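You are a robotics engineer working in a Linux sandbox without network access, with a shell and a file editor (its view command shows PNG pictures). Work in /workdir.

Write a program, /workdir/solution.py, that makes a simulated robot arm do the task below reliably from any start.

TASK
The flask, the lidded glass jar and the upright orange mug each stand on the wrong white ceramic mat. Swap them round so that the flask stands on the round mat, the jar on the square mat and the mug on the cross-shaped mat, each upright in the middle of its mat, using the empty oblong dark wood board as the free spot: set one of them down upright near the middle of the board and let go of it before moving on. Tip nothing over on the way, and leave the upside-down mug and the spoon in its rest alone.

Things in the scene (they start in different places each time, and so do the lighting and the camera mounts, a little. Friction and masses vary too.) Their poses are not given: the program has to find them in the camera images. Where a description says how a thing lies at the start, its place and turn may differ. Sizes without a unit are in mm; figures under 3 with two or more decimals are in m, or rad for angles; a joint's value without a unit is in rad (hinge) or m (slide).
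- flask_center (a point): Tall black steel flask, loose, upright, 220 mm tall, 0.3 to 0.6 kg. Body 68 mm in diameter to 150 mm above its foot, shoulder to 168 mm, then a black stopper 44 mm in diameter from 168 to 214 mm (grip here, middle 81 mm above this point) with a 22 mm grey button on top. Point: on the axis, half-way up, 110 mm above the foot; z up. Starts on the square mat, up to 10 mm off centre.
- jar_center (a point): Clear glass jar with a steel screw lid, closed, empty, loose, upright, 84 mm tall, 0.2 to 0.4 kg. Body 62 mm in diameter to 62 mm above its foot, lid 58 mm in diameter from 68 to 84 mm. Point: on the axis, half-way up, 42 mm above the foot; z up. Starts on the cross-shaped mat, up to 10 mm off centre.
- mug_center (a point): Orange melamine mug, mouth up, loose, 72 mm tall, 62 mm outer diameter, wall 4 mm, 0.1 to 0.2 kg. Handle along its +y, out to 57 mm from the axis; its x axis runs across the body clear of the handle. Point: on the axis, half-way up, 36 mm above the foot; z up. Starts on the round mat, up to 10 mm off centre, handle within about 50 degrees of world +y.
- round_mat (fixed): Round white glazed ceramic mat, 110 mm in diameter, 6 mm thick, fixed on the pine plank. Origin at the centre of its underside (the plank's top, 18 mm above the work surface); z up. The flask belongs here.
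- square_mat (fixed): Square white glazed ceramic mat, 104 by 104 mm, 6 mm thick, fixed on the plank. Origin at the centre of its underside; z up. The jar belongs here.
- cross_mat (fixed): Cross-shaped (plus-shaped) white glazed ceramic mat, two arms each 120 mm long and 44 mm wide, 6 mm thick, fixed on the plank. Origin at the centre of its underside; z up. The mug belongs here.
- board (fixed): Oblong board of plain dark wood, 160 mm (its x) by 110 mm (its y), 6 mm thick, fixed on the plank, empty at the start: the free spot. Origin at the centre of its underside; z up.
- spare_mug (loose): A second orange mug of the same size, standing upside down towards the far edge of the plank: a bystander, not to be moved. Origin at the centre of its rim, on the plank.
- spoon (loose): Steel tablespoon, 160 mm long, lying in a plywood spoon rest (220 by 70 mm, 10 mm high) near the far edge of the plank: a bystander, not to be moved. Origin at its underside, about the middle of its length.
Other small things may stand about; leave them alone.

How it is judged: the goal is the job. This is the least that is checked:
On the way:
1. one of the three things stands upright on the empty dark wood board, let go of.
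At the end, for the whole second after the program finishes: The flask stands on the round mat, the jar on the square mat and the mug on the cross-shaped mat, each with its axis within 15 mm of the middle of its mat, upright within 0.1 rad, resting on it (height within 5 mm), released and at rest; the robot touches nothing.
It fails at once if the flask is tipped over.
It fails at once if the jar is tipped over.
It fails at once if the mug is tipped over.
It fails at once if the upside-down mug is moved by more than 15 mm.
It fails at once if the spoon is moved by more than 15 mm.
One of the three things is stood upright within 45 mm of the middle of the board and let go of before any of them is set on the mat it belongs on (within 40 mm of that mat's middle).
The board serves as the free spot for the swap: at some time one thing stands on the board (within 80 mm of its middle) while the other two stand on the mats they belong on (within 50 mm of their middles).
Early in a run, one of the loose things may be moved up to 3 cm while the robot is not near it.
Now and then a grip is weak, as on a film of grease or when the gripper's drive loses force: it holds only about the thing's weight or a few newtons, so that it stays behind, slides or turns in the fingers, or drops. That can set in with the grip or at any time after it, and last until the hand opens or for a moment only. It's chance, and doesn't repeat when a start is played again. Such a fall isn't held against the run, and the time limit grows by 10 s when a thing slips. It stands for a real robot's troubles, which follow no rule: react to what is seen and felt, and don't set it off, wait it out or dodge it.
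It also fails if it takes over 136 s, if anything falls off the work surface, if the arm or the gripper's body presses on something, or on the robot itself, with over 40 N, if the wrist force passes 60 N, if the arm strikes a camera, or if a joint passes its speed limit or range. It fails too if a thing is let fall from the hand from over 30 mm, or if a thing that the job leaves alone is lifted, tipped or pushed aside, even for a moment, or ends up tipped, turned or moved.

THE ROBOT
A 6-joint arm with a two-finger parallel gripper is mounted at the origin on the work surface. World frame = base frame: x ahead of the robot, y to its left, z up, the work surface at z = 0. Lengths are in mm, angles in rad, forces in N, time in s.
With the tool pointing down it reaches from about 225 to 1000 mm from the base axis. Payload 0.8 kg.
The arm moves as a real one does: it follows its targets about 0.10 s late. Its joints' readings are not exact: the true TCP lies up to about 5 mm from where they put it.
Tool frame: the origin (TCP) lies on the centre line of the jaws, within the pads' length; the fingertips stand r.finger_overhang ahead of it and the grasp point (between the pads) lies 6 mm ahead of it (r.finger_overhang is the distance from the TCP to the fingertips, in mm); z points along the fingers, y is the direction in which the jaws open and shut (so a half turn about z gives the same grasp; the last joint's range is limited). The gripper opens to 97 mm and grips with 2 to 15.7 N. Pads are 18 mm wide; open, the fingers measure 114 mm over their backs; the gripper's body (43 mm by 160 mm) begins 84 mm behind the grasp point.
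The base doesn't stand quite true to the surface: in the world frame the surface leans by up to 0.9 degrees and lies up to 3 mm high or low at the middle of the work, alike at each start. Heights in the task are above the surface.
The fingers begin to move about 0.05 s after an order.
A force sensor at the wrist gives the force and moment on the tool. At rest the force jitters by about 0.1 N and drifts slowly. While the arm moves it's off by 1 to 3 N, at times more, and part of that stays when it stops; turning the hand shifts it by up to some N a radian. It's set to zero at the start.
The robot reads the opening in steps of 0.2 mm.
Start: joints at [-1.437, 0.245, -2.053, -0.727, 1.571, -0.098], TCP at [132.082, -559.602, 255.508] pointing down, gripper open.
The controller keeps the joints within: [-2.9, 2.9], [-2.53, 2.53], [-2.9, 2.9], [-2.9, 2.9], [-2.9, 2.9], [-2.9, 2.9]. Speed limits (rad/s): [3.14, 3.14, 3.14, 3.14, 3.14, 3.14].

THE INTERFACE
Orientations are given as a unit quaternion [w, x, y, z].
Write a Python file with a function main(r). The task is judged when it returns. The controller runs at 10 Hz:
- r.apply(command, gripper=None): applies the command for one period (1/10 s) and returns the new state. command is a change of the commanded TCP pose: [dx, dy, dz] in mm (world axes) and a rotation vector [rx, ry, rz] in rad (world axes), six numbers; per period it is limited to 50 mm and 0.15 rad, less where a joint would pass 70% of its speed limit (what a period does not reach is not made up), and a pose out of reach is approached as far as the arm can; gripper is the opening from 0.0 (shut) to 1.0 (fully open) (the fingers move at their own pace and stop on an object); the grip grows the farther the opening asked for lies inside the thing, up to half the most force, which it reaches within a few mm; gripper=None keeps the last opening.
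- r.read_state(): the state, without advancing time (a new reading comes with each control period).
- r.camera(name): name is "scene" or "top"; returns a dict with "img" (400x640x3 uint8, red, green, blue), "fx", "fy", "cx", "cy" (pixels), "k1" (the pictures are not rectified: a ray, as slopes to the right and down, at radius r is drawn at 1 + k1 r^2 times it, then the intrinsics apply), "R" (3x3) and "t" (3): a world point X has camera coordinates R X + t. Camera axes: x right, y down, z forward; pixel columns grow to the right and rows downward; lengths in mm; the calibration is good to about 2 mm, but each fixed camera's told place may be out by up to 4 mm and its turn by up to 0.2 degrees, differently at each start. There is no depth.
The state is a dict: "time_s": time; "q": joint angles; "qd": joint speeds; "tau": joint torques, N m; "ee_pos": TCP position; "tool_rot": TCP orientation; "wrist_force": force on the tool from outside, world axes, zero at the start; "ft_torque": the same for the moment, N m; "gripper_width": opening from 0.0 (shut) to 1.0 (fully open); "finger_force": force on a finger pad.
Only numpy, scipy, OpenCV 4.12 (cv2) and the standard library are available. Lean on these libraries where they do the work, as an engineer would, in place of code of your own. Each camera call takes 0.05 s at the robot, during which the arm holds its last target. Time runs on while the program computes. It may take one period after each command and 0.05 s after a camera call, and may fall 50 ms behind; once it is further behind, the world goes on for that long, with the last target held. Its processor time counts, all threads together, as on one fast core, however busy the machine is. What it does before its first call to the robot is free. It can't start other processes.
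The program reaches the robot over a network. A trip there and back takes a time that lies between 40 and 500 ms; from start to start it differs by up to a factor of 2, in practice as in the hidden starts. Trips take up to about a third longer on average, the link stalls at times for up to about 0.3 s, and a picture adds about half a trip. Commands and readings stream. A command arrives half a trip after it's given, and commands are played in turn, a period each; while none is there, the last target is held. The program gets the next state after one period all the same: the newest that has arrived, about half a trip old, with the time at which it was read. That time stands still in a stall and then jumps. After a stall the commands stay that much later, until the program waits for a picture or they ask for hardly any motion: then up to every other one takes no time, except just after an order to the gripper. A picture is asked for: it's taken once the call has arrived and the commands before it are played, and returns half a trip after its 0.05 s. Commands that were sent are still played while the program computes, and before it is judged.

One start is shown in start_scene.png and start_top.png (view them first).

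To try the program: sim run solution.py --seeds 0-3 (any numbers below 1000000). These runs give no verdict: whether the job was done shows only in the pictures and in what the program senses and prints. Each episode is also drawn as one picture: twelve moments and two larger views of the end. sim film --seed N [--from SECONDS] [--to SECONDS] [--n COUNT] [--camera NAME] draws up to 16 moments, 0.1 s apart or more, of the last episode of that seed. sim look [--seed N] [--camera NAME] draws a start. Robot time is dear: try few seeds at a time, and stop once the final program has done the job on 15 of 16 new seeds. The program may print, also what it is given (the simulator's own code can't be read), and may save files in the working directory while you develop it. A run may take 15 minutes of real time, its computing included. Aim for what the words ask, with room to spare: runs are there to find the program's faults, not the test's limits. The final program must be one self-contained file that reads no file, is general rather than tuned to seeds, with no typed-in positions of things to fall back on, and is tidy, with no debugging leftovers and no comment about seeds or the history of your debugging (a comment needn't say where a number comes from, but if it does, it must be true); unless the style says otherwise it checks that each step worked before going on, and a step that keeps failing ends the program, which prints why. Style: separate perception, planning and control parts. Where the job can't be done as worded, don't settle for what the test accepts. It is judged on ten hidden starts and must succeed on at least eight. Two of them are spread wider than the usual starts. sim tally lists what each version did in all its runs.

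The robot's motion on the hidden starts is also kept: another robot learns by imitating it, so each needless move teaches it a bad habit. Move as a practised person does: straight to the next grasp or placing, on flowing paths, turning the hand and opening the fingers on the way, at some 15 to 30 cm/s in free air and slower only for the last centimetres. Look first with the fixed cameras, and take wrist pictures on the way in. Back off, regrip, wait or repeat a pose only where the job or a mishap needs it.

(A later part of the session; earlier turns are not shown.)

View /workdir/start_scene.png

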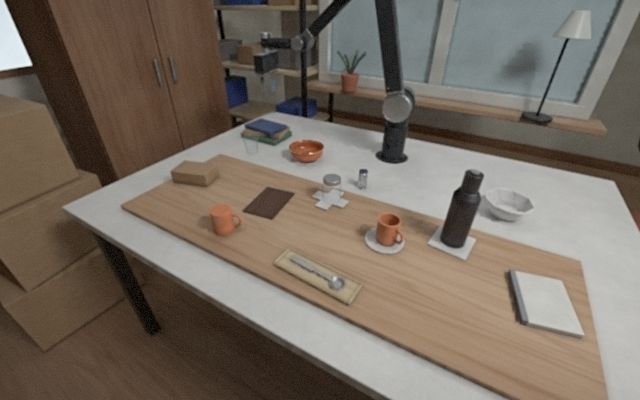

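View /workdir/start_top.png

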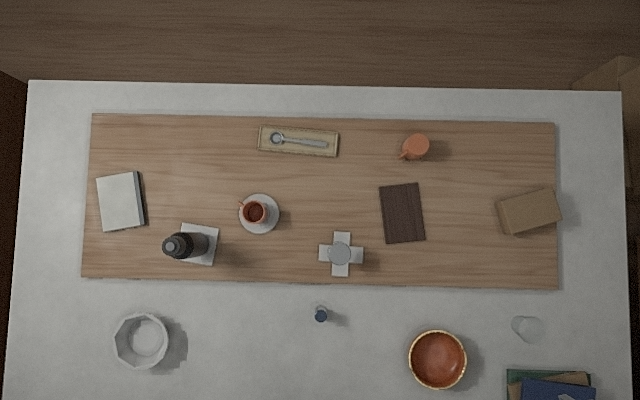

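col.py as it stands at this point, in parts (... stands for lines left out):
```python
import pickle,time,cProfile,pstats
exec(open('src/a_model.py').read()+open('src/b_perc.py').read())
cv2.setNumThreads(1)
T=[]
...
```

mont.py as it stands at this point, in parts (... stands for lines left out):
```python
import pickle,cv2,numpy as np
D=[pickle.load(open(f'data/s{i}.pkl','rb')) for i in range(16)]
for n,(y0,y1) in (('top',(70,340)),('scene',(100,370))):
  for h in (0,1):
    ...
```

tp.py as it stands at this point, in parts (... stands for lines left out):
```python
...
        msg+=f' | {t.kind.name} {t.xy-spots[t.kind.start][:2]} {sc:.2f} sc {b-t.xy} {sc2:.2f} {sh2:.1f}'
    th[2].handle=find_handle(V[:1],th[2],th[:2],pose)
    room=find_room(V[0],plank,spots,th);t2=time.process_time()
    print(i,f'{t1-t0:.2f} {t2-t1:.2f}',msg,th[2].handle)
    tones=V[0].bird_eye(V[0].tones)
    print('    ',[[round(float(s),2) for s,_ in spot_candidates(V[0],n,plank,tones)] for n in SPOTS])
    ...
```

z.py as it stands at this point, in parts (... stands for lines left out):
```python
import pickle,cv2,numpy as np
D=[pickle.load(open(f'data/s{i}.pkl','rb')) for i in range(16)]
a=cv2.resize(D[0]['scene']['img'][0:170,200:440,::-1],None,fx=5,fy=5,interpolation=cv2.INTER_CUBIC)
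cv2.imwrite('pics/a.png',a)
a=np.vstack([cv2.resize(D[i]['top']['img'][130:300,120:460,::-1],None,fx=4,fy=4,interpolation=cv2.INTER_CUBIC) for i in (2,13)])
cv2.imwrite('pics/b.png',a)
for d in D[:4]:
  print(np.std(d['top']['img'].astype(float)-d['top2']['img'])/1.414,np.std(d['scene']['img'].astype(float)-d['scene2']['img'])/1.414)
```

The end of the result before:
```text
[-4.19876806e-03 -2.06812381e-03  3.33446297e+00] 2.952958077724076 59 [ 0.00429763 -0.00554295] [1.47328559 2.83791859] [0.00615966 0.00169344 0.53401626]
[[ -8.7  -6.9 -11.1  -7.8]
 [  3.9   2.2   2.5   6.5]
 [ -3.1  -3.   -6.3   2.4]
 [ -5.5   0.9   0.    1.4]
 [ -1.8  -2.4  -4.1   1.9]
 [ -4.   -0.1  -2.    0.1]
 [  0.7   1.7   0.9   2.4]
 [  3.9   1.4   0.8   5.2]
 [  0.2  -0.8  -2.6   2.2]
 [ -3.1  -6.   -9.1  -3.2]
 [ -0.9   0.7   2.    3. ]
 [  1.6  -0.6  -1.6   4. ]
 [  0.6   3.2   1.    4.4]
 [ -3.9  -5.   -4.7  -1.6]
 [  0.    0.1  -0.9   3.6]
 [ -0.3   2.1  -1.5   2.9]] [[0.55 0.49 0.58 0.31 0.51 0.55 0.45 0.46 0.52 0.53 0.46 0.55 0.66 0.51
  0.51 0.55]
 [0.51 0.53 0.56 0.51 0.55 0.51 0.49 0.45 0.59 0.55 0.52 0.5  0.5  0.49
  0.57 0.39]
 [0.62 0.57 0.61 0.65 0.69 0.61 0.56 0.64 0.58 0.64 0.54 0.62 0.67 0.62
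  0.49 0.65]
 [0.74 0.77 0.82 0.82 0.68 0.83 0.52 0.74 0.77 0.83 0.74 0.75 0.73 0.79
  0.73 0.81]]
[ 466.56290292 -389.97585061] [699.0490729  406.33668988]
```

```bash
cd /workdir; python3 - <<'E'
s=open('src/a_model.py').read()
s=s.replace('from_rotvec([0.0, 0.0, 0.0])','from_rotvec([-0.002, 0.002, 0.0])').replace('SURFACE_SHIFT = np.array([0.0, 0.0, 0.0])','SURFACE_SHIFT = np.array([0.0, 0.0, 2.5])')
s=s.replace('''    xy: np.ndarray
    foot: float = MAT_TOP
    handle: float = None  # the direction of the mug's handle
''','''    xy: np.ndarray  # of its axis, at the height where it is gripped
    foot: float = MAT_TOP
    handle: float = None  # the direction of the mug's handle
    lean: tuple = (0.0, 0.0)  # the slope of its axis

    def placed(self, points):
        """Points given about the middle of its foot, in the surface frame."""
        rise = points[..., 2:] - (self.kind.grip_height - 6)
        return at_height(points[..., :2] + self.xy + rise * self.lean, points[..., 2] + self.foot)
''').replace('@dataclass\nclass Thing','@dataclass(eq=False)\nclass Thing').replace('import dataclass','import dataclass, replace')
open('src/a_model.py','w').write(s)

s=open('src/b_perc.py').read()
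s=s.replace('points[shown] + at_height(thing.xy, thing.foot)','thing.placed(points[shown])')
s=s.replace('''    inside = np.vstack([at_height(thing.xy + r * heading(np.arange(10) * np.pi / 5), thing.foot + z)
                        for r, z in levels])
    pixels = view.shifted_pixels(inside, offsets)''','''    inside = np.vstack([at_height(r * heading(np.arange(10) * np.pi / 5), z) for r, z in levels])
    pixels = view.shifted_pixels(thing.placed(inside), offsets)''')
a=s.index('@dataclass\nclass Survey');b=s.index('def map_polygon');s=s[:a]+s[b:]
a=s.index('def find_room');b=s.index('def thing_scores');s=s[:a]+s[b:]
s=s[:s.index('def find_thing(')]+'''def fit_thing(views, masks, thing, radius):
    """Search about a thing's last place: (rating, the thing as found, match from 0 to 1, share seen).

    The share seen is summed over the cameras.
    """
    for offsets in (grid(radius, 2.5), grid(4, 1), grid(1, 0.5)):
        scores, shares = np.moveaxis([thing_scores(v, m, thing, offsets) for v, m in zip(views, masks)], 1, 0)
        totals = (scores * shares).sum(0)
        ratings = totals / (shares.sum(0) + 0.15)
        best = ratings.argmax()
        thing = replace(thing, xy=thing.xy + offsets[best])
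    share = shares[:, best].sum()
    return ratings[best], thing, totals[best] / max(share, 1e-6), share


def find_handle(views, masks, mug):
    """The direction of the mug's handle, or None if it does not show."""
    angles = np.arange(120) * np.pi / 60
    loop = np.array([(40, 58), (45, 57), (50, 53), (53, 45), (53, 36), (53, 27), (48, 18), (42, 15)])
    points = mug.placed(at_height(heading(angles)[:, None] * loop[:, :1], loop[:, 1]))
    total = count = 0
    for view, mask in zip(views, masks):
        def redness(spots):
            return sample(view.tones, view.camera.project(spots))[..., 2]

        side = np.cross(unit(points - view.camera.place), at_height(heading(angles), 0)[:, None])
        side = 14 * unit(side)
        ridge = redness(points) - np.maximum(redness(points + side), redness(points - side))
        body = view.camera.cover(solid_parts(replace(mug, handle=None)), 0)
        shown = sample(1 - (body | mask), view.camera.project(points))
        weight = 1.0 if view.camera.name == "top" else 0.4
        total = total + weight * (ridge * shown).sum(1)
        count = count + weight * shown.sum(1)
    scores = uniform_filter1d(total / (count + 3), 3, mode="wrap")
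    return angles[scores.argmax()] if scores.max() > 0.02 else None


class Scene:
    """What the cameras have shown: the spots, the three things and the free room on the plank.

    Places are as the top camera sees them; the other camera is shifted to agree with it.
    """
    MIN_MATCH, MIN_SHARE = 0.24, 0.4

    def __init__(self, shots, pose):
        self.cameras = {name: Camera(name, shot) for name, shot in shots.items()}
        top, side = self.views = [View(self.cameras[name], shots[name]["img"]) for name in ("top", "scene")]
        self.plank = find_plank(top)
        self.to_edge = MAP_STEP * cv2.distanceTransform(self.plank, cv2.DIST_L2, 5)
        for view in self.views:
            view.learn_wood(self.plank)
        self.spots = find_spots(top, self.plank)
        self.align(side)
        self.pose = pose
        self.things = {kind: Thing(kind, self.middle(kind.start)) for kind in KINDS}
        self.things[MUG].handle = np.pi / 2
        for kind in KINDS:
            if not self.locate(kind):
                raise JobFailed(f"the {kind.name} was not found on the {kind.start} mat")
        self.clutter = np.zeros_like(self.plank)
        self.map_clutter()

    def align(self, view):
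        shifts = []
        for name, place in self.spots.items():
            score, found = fit_spot(view, name, fit_spot(view, name, place, 18, [0])[1], 4, [0])
            if score > 0.4:
                shifts.append(found[:2] - place[:2])
        if shifts:
            view.camera.move(at_height(-np.median(shifts, axis=0), 0))

    def update(self, shots, pose):
        """Take in new pictures, made with the hand at a pose."""
        self.views = [View(view.camera, shots[view.camera.name]["img"], view.wood) for view in self.views]
        self.pose = pose

    def others(self, kind):
        return [thing for thing in self.things.values() if thing.kind is not kind]

    def share_shown(self, kind, pose):
        return sum(camera.share_shown(self.things[kind], self.others(kind), pose)
                   for camera in self.cameras.values())

    def masks(self, kind):
        return [view.camera.hidden(self.things[kind], self.others(kind), self.pose) for view in self.views]

    def locate(self, kind):
        """Find a thing near its last place in the newest pictures; tell whether it was seen."""
        masks = self.masks(kind)
        return self.accept(fit_thing(self.views, masks, self.things[kind], 42), masks)

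    def locate_fallen(self, kind, trail):
        """Find a thing that came down somewhere along a trail, perhaps leaning on a mat's edge."""
        def best(guesses, radius):
            return max((fit_thing(self.views, masks, guess, radius) for guess in guesses), key=lambda fit: fit[0])

        masks, thing = self.masks(kind), self.things[kind]
        thing = best([replace(thing, xy=xy, foot=self.floor_at(xy), lean=(0.0, 0.0)) for xy in trail], 50)[1]
        upright = best([replace(thing, foot=foot) for foot in (PLANK_TOP, MAT_TOP)], 8)
        upright = best([replace(upright[1], foot=self.floor_at(upright[1].xy))], 5)
        leaning = best([replace(thing, foot=MAT_TOP - 3, lean=tuple(0.12 * heading(angle)))
                        for angle in np.arange(8) * np.pi / 4], 20)
        return self.accept(leaning if leaning[0] > 1.12 * upright[0] else upright, masks)

    def accept(self, fit, masks):
        _, thing, match, share = fit
        if match < self.MIN_MATCH or share < self.MIN_SHARE:
            return False
        if thing.kind is MUG:
            handle = find_handle(self.views, masks, thing)
            thing.handle = thing.handle if handle is None else handle
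        self.things[thing.kind] = thing
        return True

    def map_clutter(self):
        """Mark what is neither wood nor part of the job, wherever the arm does not hide it."""
        view = self.views[0]
        tones = view.bird_eye(view.tones)
        odd = np.uint8(np.maximum(view.likeness("orange", tones), view.likeness("grey", tones)) > 0.8)
        known = view.bird_eye(view.camera.cover([p for thing in self.things.values() for p in solid_parts(thing)]))
        for name, place in self.spots.items():
            cv2.fillPoly(known, [map_polygon(turned(SPOTS[name][0], place[2]) + place[:2])], 1, shift=4)
        odd &= (1 - cv2.dilate(known, np.ones((7, 7), np.uint8))) & (self.to_edge > 12)
        odd = cv2.morphologyEx(odd, cv2.MORPH_OPEN, np.ones((3, 3), np.uint8))
        self.clutter = np.where(view.bird_eye(view.camera.cover(arm_parts(self.pose), 9)), self.clutter, odd)
        self.to_clutter = MAP_STEP * cv2.distanceTransform(1 - self.clutter, cv2.DIST_L2, 5)

    def middle(self, name):
        return self.spots[name][:2]

    def floor_at(self, xy):
        """The height at which a thing at xy stands."""
        for name, (x, y, turn) in self.spots.items():
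            outline = turned(SPOTS[name][0], turn).astype(np.float32)
            if cv2.pointPolygonTest(outline, (xy[0] - x, xy[1] - y), True) > -5:
                return MAT_TOP
        return PLANK_TOP


'''
s=s.replace('def __init__(self, camera, image):','def __init__(self, camera, image, wood=None):').replace('self.wood = None','self.wood = wood')
s=s.replace('''    def project(self, points):''','''    def move(self, offset):
        self.place = self.place + offset
        self.shift = -self.turn @ self.place

    def project(self, points):''')
s=s.replace('''def find_plank(''','''def map_value(layer, xy):
    return map_coordinates(layer, np.moveaxis((xy - MAP_ORIGIN) / MAP_STEP, -1, 0), order=1, mode="nearest")


def find_plank(''')
open('src/b_perc.py','w').write(s)
E
cat > src/c_plan.py <<'E'
# ======================================================================================
# Planning (costs are in mm of path)
# ======================================================================================

CARRY_LIFT = 42.0  # a thing is carried this far above the mats, round what stands in its way
HOVER_GAP = 26.0  # between the fingertips and the top of a thing, before and after a grip
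CLUTTER_TOP = PLANK_TOP + 80  # bystanders are taken to be no taller than this
LAST_JOINT_LIMIT = 2.7


def grip_pose(thing, yaw):
    return np.array([*thing.xy, thing.foot + thing.kind.grip_height, yaw])


def hover_pose(thing, yaw):
    return np.array([*thing.xy, thing.foot + thing.kind.height + HOVER_GAP + FINGERTIP, yaw])


def raised(pose, height):
    return pose + (0, 0, height, 0)


def gap_between(sideways, upward):
    """Heights are known better than places, so a gap in height counts double."""
    return np.maximum(sideways, 2 * upward)


def clearance(scene, poses, things, held=None):
    """For each pose, the gap from the hand, the wrist and a held kind to things and bystanders."""
    cylinders = np.vstack([thing.cylinders() for thing in things])
    xy, z, yaw = poses[..., :2], poses[..., 2], poses[..., 3]
    dx, dy = np.moveaxis(cylinders[:, :2] - xy[..., None, :], -1, 0)
    radius, top = cylinders[:, 2], cylinders[:, 4] - z[..., None]
    gaps = []
    for boxes, angle in ((HAND_BOXES, yaw), (WRIST_BOXES, first_joint(xy))):
        c, s = np.cos(angle)[..., None], np.sin(angle)[..., None]
        x, y = c * dx + s * dy, c * dy - s * dx
        for low, high in boxes:
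            sideways = np.hypot(x - np.clip(x, low[0], high[0]), y - np.clip(y, low[1], high[1])) - radius
            gaps.append(gap_between(sideways, low[2] - top).min(-1))
    for side in (-48, 48):
        finger = xy + side * heading(yaw + np.pi / 2)
        gaps.append(gap_between(map_value(scene.to_clutter, finger) - 12, z - FINGERTIP - CLUTTER_TOP))
    if held:
        gaps.append(gap_between(np.hypot(dx, dy) - radius - held.reach, -held.grip_height - top).min(-1))
        gaps.append(gap_between(map_value(scene.to_clutter, xy) - held.reach, z - held.grip_height - CLUTTER_TOP))
    return np.min(gaps, axis=0)


def crowding(gap):
    return 0.5 * np.maximum(32 - gap, 0) ** 2 + 20 * np.maximum(10 - gap, 0) ** 2


def curves(start, goal, shapes, count):
    """Bezier curves of poses. A shape is (where its bends lie, two sidesteps, height of its arch)."""
    along, side1, side2, arch = shapes.T
    line = goal[:2] - start[:2]
    normal = unit(line[::-1] * (-1, 1))
    level = np.where(arch < 0, np.nan, max(start[2], goal[2]) + arch)
    controls = [np.tile(start[:3], (len(shapes), 1))]
    for share, side in ((along, side1), (1 - along, side2)):
        z = np.where(arch < 0, start[2] + share * (goal[2] - start[2]), level)
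        controls.append(at_height(start[:2] + np.outer(share, line) + np.outer(side, normal), z))
    controls.append(np.tile(goal[:3], (len(shapes), 1)))
    u = np.linspace(0, 1, count)
    blend = np.array([(1 - u) ** 3, 3 * u * (1 - u) ** 2, 3 * u ** 2 * (1 - u), u ** 3])
    points = np.einsum("ku,ksd->sud", blend, controls)
    yaw = start[3] + (goal[3] - start[3]) * u ** 2 * (3 - 2 * u)
    return np.concatenate([points, np.broadcast_to(yaw[:, None], (len(shapes), count, 1))], -1)


SIDESTEPS = [(0, 0)] + [(sign * size * a, sign * size * b) for sign in (-1, 1) for size in (40, 80, 130, 190, 260)
                        for a, b in ((1, 1), (1, 0.25), (0.25, 1), (1, -1))]
ARCHES = [(1 / 3, -1), (0.1, -1), (1 / 3, 0), (0, 0), (0.1, 50), (0, 110), (0, 190), (0, 300)]
SHAPES = np.array([(along, *steps, arch) for along, arch in ARCHES for steps in SIDESTEPS
                   if arch <= 0 or (steps[0] == steps[1] and abs(steps[0]) < 150)])


def plan_route(scene, start, goal, things, held=None):
    """The cheapest curve from one pose to another: (cost, smallest gap, poses)."""
    routes = curves(start, goal, SHAPES, 28)
    costs = np.linalg.norm(np.diff(routes[..., :3], axis=1), axis=-1).sum(1)
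    costs += 0.1 * np.abs(SHAPES[:, 1:3]).sum(1) + 10 * (1 / 3 - SHAPES[:, 0])
    if held:
        costs += 5 * (routes[..., 2].max(1) - max(start[2], goal[2]))
        costs += 6 * np.maximum(45 - map_value(scene.to_edge, routes[..., :2]).min(1), 0)
    best = (np.inf, 0.0, 0)
    for batch in np.split(np.argsort(costs), [4, 24, 64, 128]):
        if costs[batch[0]] >= best[0]:
            break
        gaps = clearance(scene, routes[batch], things, held)
        totals = costs[batch] + crowding(gaps.min(1)) + crowding(gaps).mean(1)
        best = min(best, (totals.min(), gaps[totals.argmin()].min(), batch[totals.argmin()]))
    return best[0], best[1], curves(start, goal, SHAPES[[best[2]]], 80)[0]


@dataclass
class Move:
    """One thing taken from where it stands to a spot."""
    cost: float
    gap: float
    pick: np.ndarray
    place: np.ndarray
    route: np.ndarray
    result: Thing


def plan_move(scene, hand, thing, others, spot):
    """Choose the hand's yaw at both ends and the route between them."""
    kind = thing.kind
    result = Thing(kind, scene.middle(spot))
    turns = np.arange(-18, 19) * np.pi / 18
    yaws = hand[3] + turns

    def standing(where):
        poses = np.array([grip_pose(where, yaw) for yaw in yaws])
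        gaps = clearance(scene, poses, others)
        return poses, gaps, crowding(gaps) + 1e5 * (np.abs(first_joint(where.xy) - yaws) > LAST_JOINT_LIMIT)

    picks, pick_gaps, pick_costs = standing(thing)
    places, place_gaps, place_costs = standing(result)
    pick_costs += 25 * np.abs(turns) + 15 * turns ** 2
    pick_costs += 4000 * np.abs(heading(yaws) @ thing.lean)  # jaws that shut along a lean set it right
    if kind is MUG:
        askew = np.abs(wrapped(yaws - thing.handle, np.pi))
        pick_costs += 200 * askew ** 2 + 1e4 * np.maximum(askew - 0.7, 0)
    twist = np.abs(yaws[:, None] - yaws)
    costs = pick_costs[:, None] + place_costs + 70 * twist + 20 * twist ** 2
    distance, best = np.hypot(*(result.xy - thing.xy)), None
    for _ in range(4):
        i, j = np.unravel_index(costs.argmin(), costs.shape)
        if best and costs[i, j] + distance >= best.cost:
            break
        lifted = raised(picks[i], CARRY_LIFT + MAT_TOP - thing.foot)
        cost, gap, route = plan_route(scene, lifted, raised(places[j], CARRY_LIFT), others, kind)
        if not best or costs[i, j] + cost < best.cost:
            handle = thing.handle + yaws[j] - yaws[i] if kind is MUG else None
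            best = Move(costs[i, j] + cost, min(gap, pick_gaps[i], place_gaps[j]), picks[i], places[j], route,
                        replace(result, handle=handle))
        costs[np.abs(yaws - yaws[i]) < 0.5] = np.inf
    return best


def plan_order(scene, hand):
    """The three kinds in the order of their moves; the first one waits on the board."""
    def order_from(first):
        second = next(kind for kind in KINDS if kind.home == first.start)
        return first, second, next(kind for kind in KINDS if kind.home == second.start)

    def cost(order):
        things, pose = dict(scene.things), hand
        total = 250.0 * (order[0] is FLASK)  # the flask tips most easily: rather move it only once
        for kind, spot in zip(order + order[:1], ["board"] + [kind.home for kind in order[1:] + order[:1]]):
            move = plan_move(scene, pose, things[kind], [t for k, t in things.items() if k is not kind], spot)
            total += move.cost + np.linalg.norm(move.pick[:3] - pose[:3])
            things[kind], pose = move.result, move.place
        return total

    return min(map(order_from, KINDS), key=cost)


def plan_viewpoint(scene, kind, hover, hand, wanted):
    """A pose at or near the hover pose from which the cameras show enough of a thing."""
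    offsets = [(0, 0, 0, 0)] + [(*(reach * heading(angle)), 0.3 * reach, 0) for reach in (55, 110, 170)
                                for angle in np.arange(8) * np.pi / 4]
    poses = hover + offsets
    costs = (np.linalg.norm((poses - hand)[:, :3], axis=1) + 2 * np.linalg.norm(offsets, axis=1)
             + crowding(clearance(scene, poses, list(scene.things.values()))))
    shares = []
    for pose in poses[np.argsort(costs)[:16]]:
        shares.append(scene.share_shown(kind, pose))
        if shares[-1] >= wanted:
            break
    return poses[np.argsort(costs)[np.argmax(shares)]]


def timed(poses, cruise, rounding, landing=None):
    """Round the corners of a path and sample it once a period, at an even pace.

    With a landing speed, it slows down to that over the last centimetres.
    """
    acceleration, turn_rate, lever = 800.0, 1.0, 40.0
    poses = np.vstack(poses) * (1, 1, 1, lever)
    arc = np.r_[0, np.cumsum(np.linalg.norm(np.diff(poses, axis=0), axis=1) + 1e-6)]
    count = max(int(arc[-1]), 8)
    points = np.column_stack([np.interp(np.linspace(0, arc[-1], count), arc, column) for column in poses.T])
    half = min(int(rounding / 2), count // 2)
    padded = np.pad(points, ((half, half), (0, 0)), mode="reflect", reflect_type="odd")
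    points = uniform_filter1d(padded, 2 * half + 1, axis=0)[half:half + count]

    steps = np.diff(points, axis=0)
    lengths = np.linalg.norm(steps, axis=1) + 1e-9
    tangents = steps / lengths[:, None]
    bend = np.linalg.norm(np.gradient(tangents[:, :3], axis=0), axis=1) / lengths
    caps = np.minimum(np.sqrt(acceleration / (bend + 1e-9)), turn_rate * lever / (np.abs(tangents[:, 3]) + 1e-9))
    speeds = np.r_[0, np.minimum(caps[1:], cruise), 0]
    arc = np.r_[0, np.cumsum(lengths)]
    if landing:
        speeds = np.minimum(speeds, landing + 5 * (arc[-1] - arc))
    gain = 2 * acceleration * arc
    squares = np.minimum.accumulate(speeds ** 2 - gain) + gain
    squares = np.minimum.accumulate((squares + gain)[::-1])[::-1] - gain
    speeds = np.sqrt(np.maximum(squares, 0))
    times = np.r_[0, np.cumsum(2 * lengths / (speeds[1:] + speeds[:-1] + 1e-9))]
    ticks = np.linspace(0, times[-1], int(np.ceil(times[-1] / PERIOD)) + 1)[1:]
    return np.column_stack([np.interp(ticks, times, column) for column in points.T]) / (1, 1, 1, lever)


E
sed -i 's/^FULL_OPENING = 97.0/PERIOD = 0.1\nFULL_OPENING = 97.0/' src/a_model.py
cat > src/d_ctrl.py <<'E'
# ======================================================================================
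# Control
# ======================================================================================

class Arm:
    """Streams hand poses to the robot and watches the fingers and the wrist force."""

    def __init__(self, robot):
        self.robot = robot
        self.state = robot.read_state()
        self.offset = np.zeros(2)  # where the cameras see a point, less where the arm puts it
        self.target = np.array(self.state["ee_pos"], float)
        self.attitude = Rotation.from_quat(self.state["tool_rot"], scalar_first=True)
        tool_x = SURFACE_TURN.T @ self.attitude.apply([1, 0, 0])
        self.yaw = np.arctan2(tool_x[1], tool_x[0])

    def in_scene(self, position):
        return np.array([*(SURFACE_TURN.T @ (position - SURFACE_SHIFT) + at_height(self.offset, 0)), self.yaw])

    @property
    def pose(self):
        """The pose last commanded."""
        return self.in_scene(self.target)

    @property
    def measured(self):
        return self.in_scene(self.state["ee_pos"])

    @property
    def width(self):
        return FULL_OPENING * self.state["gripper_width"]

    @property
    def support(self):
        """The upward force on the hand."""
        return self.state["wrist_force"][2]

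    def step(self, pose, width=None):
        target = SURFACE_TURN @ (pose[:3] - at_height(self.offset, 0)) + SURFACE_SHIFT
        attitude = Rotation.from_matrix(SURFACE_TURN) * Rotation.from_euler("xz", [np.pi, pose[3]])
        command = np.r_[target - self.target, (attitude * self.attitude.inv()).as_rotvec()]
        self.state = self.robot.apply(command, None if width is None else width / FULL_OPENING)
        self.target, self.attitude, self.yaw = target, attitude, pose[3]

    def follow(self, poses, width=None, alarm=lambda: False):
        """Play poses, one a period; tell whether the end was reached without an alarm."""
        for pose in poses:
            self.step(pose, width)
            width = None
            if alarm():
                return False
        return True

    def wait_for(self, condition, seconds, width=None):
        """Hold the pose until a condition is met; tell whether it was."""
        return not self.follow([self.pose] * round(seconds / PERIOD), width, condition)

    def arrived(self, within):
        return np.linalg.norm(self.measured - self.pose) < within

    def travel(self, poses, rounding=50):
        """Move the empty hand, opening it on the way."""
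        free = self.support
        path = timed([self.pose, *poses], 290, rounding)
        if not self.follow(path, FULL_OPENING, lambda: abs(self.support - free) > 20):
            self.step(self.measured)
            raise JobFailed("the hand ran into something")

    def pictures(self):
        return {name: self.robot.camera(name) for name in ("top", "scene")}

    def reach_round(self, above, pose):
        """Lower the open hand round a thing; back out and tell so if a finger lands on it."""
        free = self.support

        def blocked():
            return self.support > free + 6

        if self.follow(timed([self.pose, above, pose], 200, 24, 45), alarm=blocked):
            self.wait_for(lambda: blocked() or self.arrived(4), 1.5)
            if not blocked():
                return True
        self.step(raised(self.measured, 5))
        self.follow(timed([self.pose, above], 200, 0))
        return False

    def grip(self, kind):
        """Shut the fingers; tell whether they hold something as wide as the thing."""
        widths = [self.width]

        def shut():
            widths.append(self.width)
            return self.width < kind.grip_width + 12 and abs(widths[-1] - widths[-2]) < 1

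        self.wait_for(shut, 2.0, kind.grip_width - 14)
        return abs(self.width - kind.grip_width) < 6

    def lost(self, kind):
        return self.width < kind.grip_width - 8

    def carry(self, kind, route, place):
        """Lift the thing, take it along the route and set it down; tell whether it stayed in the hand."""
        free = self.support

        def landed():  # early, if it has slid down in the fingers
            return np.hypot(*(self.measured - place)[:2]) < 6 and self.support > free + 5

        path = timed([self.pose, route, raised(place, -1)], 240, 40, 20)
        for index, pose in enumerate(path):
            self.step(pose)
            if self.lost(kind):
                self.brake(path[index:])
                return False
            if index > len(path) / 2 and landed():
                self.step(np.array([*place[:2], self.measured[2], place[3]]))
                return True
        for depth in np.arange(1, 8):
            if self.support > free + 1.0 and self.arrived(4):
                break
            self.step(raised(place, -depth))
        return not self.lost(kind)

    def brake(self, path):
        """Come to rest along the start of a path, without going down."""
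        ticks = np.arange(len(path))
        for tick in (0.65, 0.95):
            pose = np.array([np.interp(tick, ticks, column) for column in path.T])
            pose[2] = self.pose[2] + 6
            self.step(pose)

    def release(self, kind):
        if not self.wait_for(lambda: self.width > kind.grip_width + 14, 2.5, FULL_OPENING):
            raise JobFailed("the fingers do not open")


E
cat > src/e_job.py <<'E'
# ======================================================================================
# The job
# ======================================================================================

class Job:
    """Moves one thing at a time, always the next that the pictures show to be out of place."""
    TOLERANCE = {"board": 35.0, "round": 9.0, "square": 9.0, "cross": 9.0}
    MAX_TRIES = 5

    def __init__(self, robot):
        self.arm = Arm(robot)
        self.scene = Scene(self.arm.pictures(), self.arm.pose)
        self.order = plan_order(self.scene, self.arm.pose)
        self.swapped = False
        self.tries = Counter()
        self.exit = []  # the way up from the thing that the hand is round
        self.unchecked = {}  # kind: the move that set it down, until a picture has shown the result
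        self.offset_spread = np.eye(2) * 4.0 ** 2

    def stands_on(self, kind, spot):
        return np.hypot(*(self.scene.things[kind].xy - self.scene.middle(spot))) < self.TOLERANCE[spot]

    def next_move(self):
        """The kind to move and its spot, or None when all are at home."""
        first, *rest = self.order
        goals = [(kind, kind.home) for kind in rest]
        goals = goals + [(first, first.home)] if self.swapped else [(first, "board")] + goals
        goal = next((goal for goal in goals if not self.stands_on(*goal)), None)
        if goal is None and not self.swapped:
            self.swapped = True
            return self.next_move()
        return goal

    def plan(self, kind, spot):
        return plan_move(self.scene, self.arm.pose, self.scene.things[kind], self.scene.others(kind), spot)

    def go(self, pose):
        """Take the empty hand to a pose by a clear route."""
        start = self.exit[-1] if self.exit else self.arm.pose
        _, gap, route = plan_route(self.scene, start, pose, list(self.scene.things.values()))
        if gap < 0:
            raise JobFailed("there is no clear way for the hand")
        self.arm.travel([*self.exit, route])
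        self.exit = []

    def look(self):
        self.arm.wait_for(lambda: self.arm.arrived(10), 1.5)
        self.scene.update(self.arm.pictures(), self.arm.pose)

    def look_at(self, kind, hover):
        """Stop at or near the hover pose and find a thing afresh, along with the others in view."""
        for wanted in (0.7, 1.5, 2.0):
            self.go(plan_viewpoint(self.scene, kind, hover, self.arm.pose, wanted))
            self.look()
            seen = [k for k in KINDS if self.scene.locate(k)]
            self.scene.map_clutter()
            for placed in [k for k in seen if k in self.unchecked]:
                self.learn_offset(self.unchecked.pop(placed), self.scene.things[placed])
            if kind in seen:
                return
        raise JobFailed(f"the {kind.name} is not to be seen upright where it should stand")

    def learn_offset(self, move, thing):
        """Refine the offset between cameras and arm from where a thing was seen to be set down.

        The jaws centre a thing only along the line in which they shut; across it, the error made
        at the pick is carried along and turns with the hand.
        """
        miss = thing.xy - move.place[:2]
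        if np.hypot(*miss) < 14:
            effect = np.eye(2) - np.outer(heading(move.place[3]), heading(move.pick[3]))
            gain = self.offset_spread @ effect.T @ np.linalg.inv(
                effect @ self.offset_spread @ effect.T + np.eye(2) * 2.0 ** 2)
            self.arm.offset = self.arm.offset + gain @ miss
            self.offset_spread = (np.eye(2) - gain @ effect) @ self.offset_spread + np.eye(2) * 1.5 ** 2

    def find_fallen(self, kind, move):
        """Lift the hand away and find a thing that has slipped out of it."""
        here = self.arm.measured
        passed = np.vstack([move.pick, move.route])
        passed = passed[:np.hypot(*(passed - here)[:, :2].T).argmin() + 2, :2]
        trail = [passed[-1]]
        for xy in passed[::-1]:
            if np.hypot(*(xy - trail[-1])) > 50 and len(trail) < 6:
                trail.append(xy)
        guess = self.scene.things[kind] = replace(self.scene.things[kind], xy=trail[min(1, len(trail) - 1)],
                                                  foot=MAT_TOP)
        hover = raised(hover_pose(guess, here[3]), 15)
        self.exit = [np.array([*self.arm.pose[:2], max(hover[2], self.arm.pose[2]), here[3]])]
        for wanted in (1.2, 2.0):
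            self.go(plan_viewpoint(self.scene, kind, hover, here, wanted))
            self.look()
            if self.scene.locate_fallen(kind, trail):
                return
        raise JobFailed(f"the {kind.name} slipped and is not to be seen upright")

    def transfer(self, kind, spot):
        """One try at taking a thing, just seen, to a spot. Returns what went wrong, if anything."""
        arm, move = self.arm, self.plan(kind, spot)
        if move.gap < 0:
            raise JobFailed(f"there is no room to move the {kind.name}")
        above = hover_pose(self.scene.things[kind], move.pick[3])
        way_in = plan_route(self.scene, arm.pose, above, list(self.scene.things.values()))[2]
        if not arm.reach_round(way_in, move.pick):
            return "a finger landed on it"
        if not arm.grip(kind):
            arm.wait_for(lambda: arm.width > FULL_OPENING - 5, 2.0, FULL_OPENING)
            self.exit = [above]
            return "the fingers did not shut on it"
        if not arm.carry(kind, move.route, move.place):
            self.find_fallen(kind, move)
            return "it slipped out of the fingers"
        arm.release(kind)
        self.scene.things[kind], self.unchecked[kind] = move.result, move
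        self.exit = [hover_pose(move.result, move.place[3])]
        return None

    def run(self):
        while True:
            goal = self.next_move()
            if goal:
                kind, spot = goal
                self.look_at(kind, hover_pose(self.scene.things[kind], self.plan(kind, spot).pick[3]))
                if self.next_move() != goal:
                    continue
                self.tries[goal] += 1
                if self.tries[goal] > self.MAX_TRIES:
                    raise JobFailed(f"the {kind.name} could not be stood on the {spot} spot")
                trouble = self.transfer(kind, spot)
                print(f"{kind.name} to {spot}: {trouble or 'set down'}")
            elif self.unchecked:
                kind = list(self.unchecked)[-1]
                self.look_at(kind, raised(hover_pose(self.scene.things[kind], self.arm.yaw), 30))
            else:
                return


def main(r):
    try:
        Job(r).run()
        print("done: each thing was seen in the middle of its own mat")
    except JobFailed as reason:
        print(f"stopped: {reason}")
E
sed -i 's/^import itertools/import itertools\nfrom collections import Counter/' src/a_model.py
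python3 - <<'E'
s=open('/workdir/src/d_ctrl.py').read()
s=s.replace('def reach_round(self, above, pose)','def reach_round(self, way_in, pose)').replace('[self.pose, above, pose]','[self.pose, way_in, pose]').replace('timed([self.pose, above], 200, 0)','timed([self.pose, way_in[-1]], 200, 0)')
open('/workdir/src/d_ctrl.py','w').write(s)
E
cat > devtail.py <<'E'

_main=main
def main(r):
    import pickle,os,traceback
    L=dict(steps=[],shots=[],ev=[])
    class W:
        def read_state(s): return r.read_state()
        def apply(s,c,g=None):
            st=r.apply(c,g);L['steps'].append((np.array(c),g,st));return st
        def camera(s,n):
            d=r.camera(n);L['shots'].append((n,d,r.read_state()));return d
    now=lambda: round(r.read_state()['time_s'],1)
    J=[]
    oa=Scene.accept
    def acc(self,fit,masks):
        old=self.things[fit[1].kind];ok=oa(self,fit,masks);t=fit[1];d=t.xy-old.xy
        L['ev'].append((len(L['shots']),t.kind.name,old.xy,t.xy,t.foot,t.lean,t.handle,fit[2],fit[3],ok,self.pose))
        if not ok or np.hypot(*d)>(6 if len(L['shots'])>2 else 12) or fit[2]<.3 or any(t.lean): print(f'   t={now()} {t.kind.name} moved {d.round(1)} match {fit[2]:.2f} share {fit[3]:.2f} ok={ok} lean={np.round(t.lean,2)} foot {t.foot}')
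        return ok
    Scene.accept=acc
    ot=Job.transfer
    def tr(self,k,s):
        J[:]=[self];t0=now();m=self.plan(k,s);x=ot(self,k,s)
        print(f'   t={t0}-{now()} gap {m.gap:.0f} yaw {m.pick[3]:.2f}>{m.place[3]:.2f} top {m.route[:,2].max()-m.pick[2]:.0f} dz {self.arm.measured[2]-m.place[2]:.1f} off {self.arm.offset.round(1)}',end=' ');return x
    Job.transfer=tr
    try: _main(W())
    except Exception: traceback.print_exc()
    if J:
        sc=J[0].scene;print('   final',{k.name:(sc.things[k].xy-sc.middle(k.home)).round(1).tolist() for k in KINDS})
    i=0
    while os.path.exists(f'runs/r{i}.pkl'): i+=1
    print('   log',i);pickle.dump(L,open(f'runs/r{i}.pkl','wb'))
E
mkdir -p runs; cat > build.sh <<'E'
cat src/*.py > solution.py; cat solution.py devtail.py > dev.py
E
sh build.sh
cat > tq.py <<'E'
import pickle,time,sys
from solution import *
cv2.setNumThreads(1)
np.set_printoptions(precision=1,suppress=True,linewidth=200)
pose=np.array([132,-560,255,-1.34]);tiles=[]
for i in range(16):
    d=pickle.load(open(f'data/s{i}.pkl','rb'));t0=time.process_time()
    sc=Scene({n:d[n] for n in('top','scene')},pose);t1=time.process_time()
    o=plan_order(sc,pose);t2=time.process_time()
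    im=cv2.resize(d['top']['img'][:,:,::-1],None,fx=2,fy=2,interpolation=cv2.INTER_CUBIC);cam=sc.cameras['top']
    px=lambda P:(cam.project(P)*2+1).astype(np.int32)
    m=sc.things[MUG];cv2.polylines(im,[px(at_height([m.xy+r*heading(m.handle) for r in (60,90)],80))],0,(255,255,255))
    msg='';p=pose
    for n,(k,s) in enumerate(zip(o+o[:1],['board']+[k.home for k in o[1:]+o[:1]])):
        mv=plan_move(sc,p,sc.things[k],sc.others(k),s);h=hover_pose(sc.things[k],mv.pick[3]);v=plan_viewpoint(sc,k,h,p,.7)
        c,g,rt=plan_route(sc,p,v,list(sc.things.values()))
        msg+=f' | {k.name} gap {mv.gap:.0f}/{g:.0f} up {mv.route[:,2].max()-mv.pick[2]:.0f} tw {mv.place[3]-mv.pick[3]:.1f} vp {np.linalg.norm(v-h):.0f}'
        col=[(0,0,255),(0,255,0),(255,0,0),(0,255,255)][n]
        cv2.polylines(im,[px(at_height(mv.route[:,:2],24))],0,col)
        for q in (mv.pick,mv.place): cv2.polylines(im,[px(at_height([q[:2]+a*heading(q[3]+np.pi/2) for a in(-80,80)],24))],0,col,2)
        sc.things[k]=mv.result;p=hover_pose(mv.result,mv.place[3])
    print(i,f'{t1-t0:.2f} {t2-t1:.2f}',msg);tiles.append(im[210:610,200:1100])
cv2.imwrite('pics/a.png',np.vstack([np.hstack(tiles[i:i+2]) for i in range(0,8,2)]))
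cv2.imwrite('pics/b.png',np.vstack([np.hstack(tiles[i:i+2]) for i in range(8,16,2)]))
E
python3 tq.py
```

View /workdir/pics/a.png

View /workdir/pics/b.png

```text
0 0.82 0.14  | flask gap 93/40 up 42 tw 0.0 vp 0 | jar gap 21/38 up 42 tw 0.0 vp 0 | mug gap 29/37 up 42 tw 0.0 vp 0 | flask gap 75/41 up 42 tw 0.0 vp 0
1 1.56 0.26  | mug gap 28/52 up 42 tw 0.0 vp 0 | flask gap 29/37 up 42 tw 0.0 vp 0 | jar gap 62/35 up 42 tw 0.0 vp 0 | mug gap 29/40 up 42 tw 0.0 vp 0
2 0.43 0.07  | mug gap 69/52 up 42 tw 0.0 vp 0 | flask gap 94/30 up 42 tw 0.0 vp 0 | jar gap 68/49 up 42 tw 0.0 vp 0 | mug gap 32/40 up 42 tw 0.0 vp 0
3 0.29 0.14  | flask gap 56/45 up 42 tw 0.0 vp 0 | jar gap 71/32 up 42 tw 0.0 vp 0 | mug gap 44/52 up 42 tw 0.0 vp 57 | flask gap 104/30 up 42 tw 0.0 vp 0
4 0.55 0.17  | mug gap 182/52 up 42 tw 0.0 vp 0 | flask gap 40/49 up 42 tw 0.0 vp 0 | jar gap 77/32 up 42 tw 0.0 vp 0 | mug gap 42/45 up 42 tw 0.0 vp 0
5 0.36 0.16  | jar gap 31/52 up 42 tw 0.0 vp 0 | mug gap 20/38 up 42 tw 0.0 vp 0 | flask gap 42/31 up 42 tw 0.0 vp 0 | jar gap 86/42 up 42 tw 0.0 vp 0
6 0.31 0.13  | mug gap 56/52 up 42 tw 0.0 vp 0 | flask gap 110/44 up 42 tw 0.0 vp 0 | jar gap 30/49 up 42 tw 0.0 vp 0 | mug gap 9/43 up 42 tw 0.0 vp 0
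7 0.42 0.24  | jar gap 26/52 up 42 tw 0.0 vp 0 | mug gap 66/31 up 42 tw 0.0 vp 0 | flask gap 107/50 up 42 tw 0.0 vp 0 | jar gap 93/28 up 42 tw 0.0 vp 0
8 0.38 0.19  | jar gap 19/52 up 42 tw 0.0 vp 0 | mug gap 36/39 up 42 tw 0.0 vp 0 | flask gap 82/30 up 42 tw 0.0 vp 0 | jar gap 33/35 up 42 tw 0.0 vp 0
9 0.46 0.21  | mug gap 28/52 up 42 tw 0.0 vp 0 | flask gap 122/44 up 42 tw 0.0 vp 0 | jar gap 34/32 up 42 tw 0.0 vp 0 | mug gap 74/43 up 42 tw 0.0 vp 0
10 0.51 0.17  | jar gap 34/52 up 42 tw 0.0 vp 0 | mug gap 158/40 up 42 tw 0.0 vp 0 | flask gap 111/30 up 42 tw 0.0 vp 0 | jar gap 100/32 up 42 tw 0.0 vp 0
11 0.60 0.16  | jar gap 33/52 up 42 tw 0.0 vp 0 | mug gap 55/43 up 42 tw 0.0 vp 0 | flask gap 24/30 up 42 tw 0.0 vp 0 | jar gap 33/46 up 42 tw 0.0 vp 0
12 0.95 0.14  | jar gap 65/45 up 42 tw 0.0 vp 0 | mug gap 72/40 up 42 tw 0.0 vp 0 | flask gap 32/30 up 42 tw 0.0 vp 0 | jar gap 121/46 up 42 tw 0.0 vp 57
13 0.64 0.15  | mug gap 31/52 up 42 tw 0.0 vp 0 | flask gap 113/44 up 42 tw 0.0 vp 0 | jar gap 70/32 up 42 tw 0.0 vp 0 | mug gap 80/43 up 42 tw 0.0 vp 0
14 0.65 0.20  | jar gap 40/52 up 42 tw 0.0 vp 0 | mug gap 90/29 up 42 tw 0.0 vp 0 | flask gap 100/30 up 42 tw 0.0 vp 0 | jar gap 80/30 up 42 tw 0.0 vp 0
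15 0.30 0.15  | jar gap 106/52 up 42 tw 0.0 vp 0 | mug gap 64/52 up 42 tw 0.0 vp 57 | flask gap 46/30 up 42 tw 0.0 vp 0 | jar gap 16/48 up 42 tw 0.0 vp 0
```

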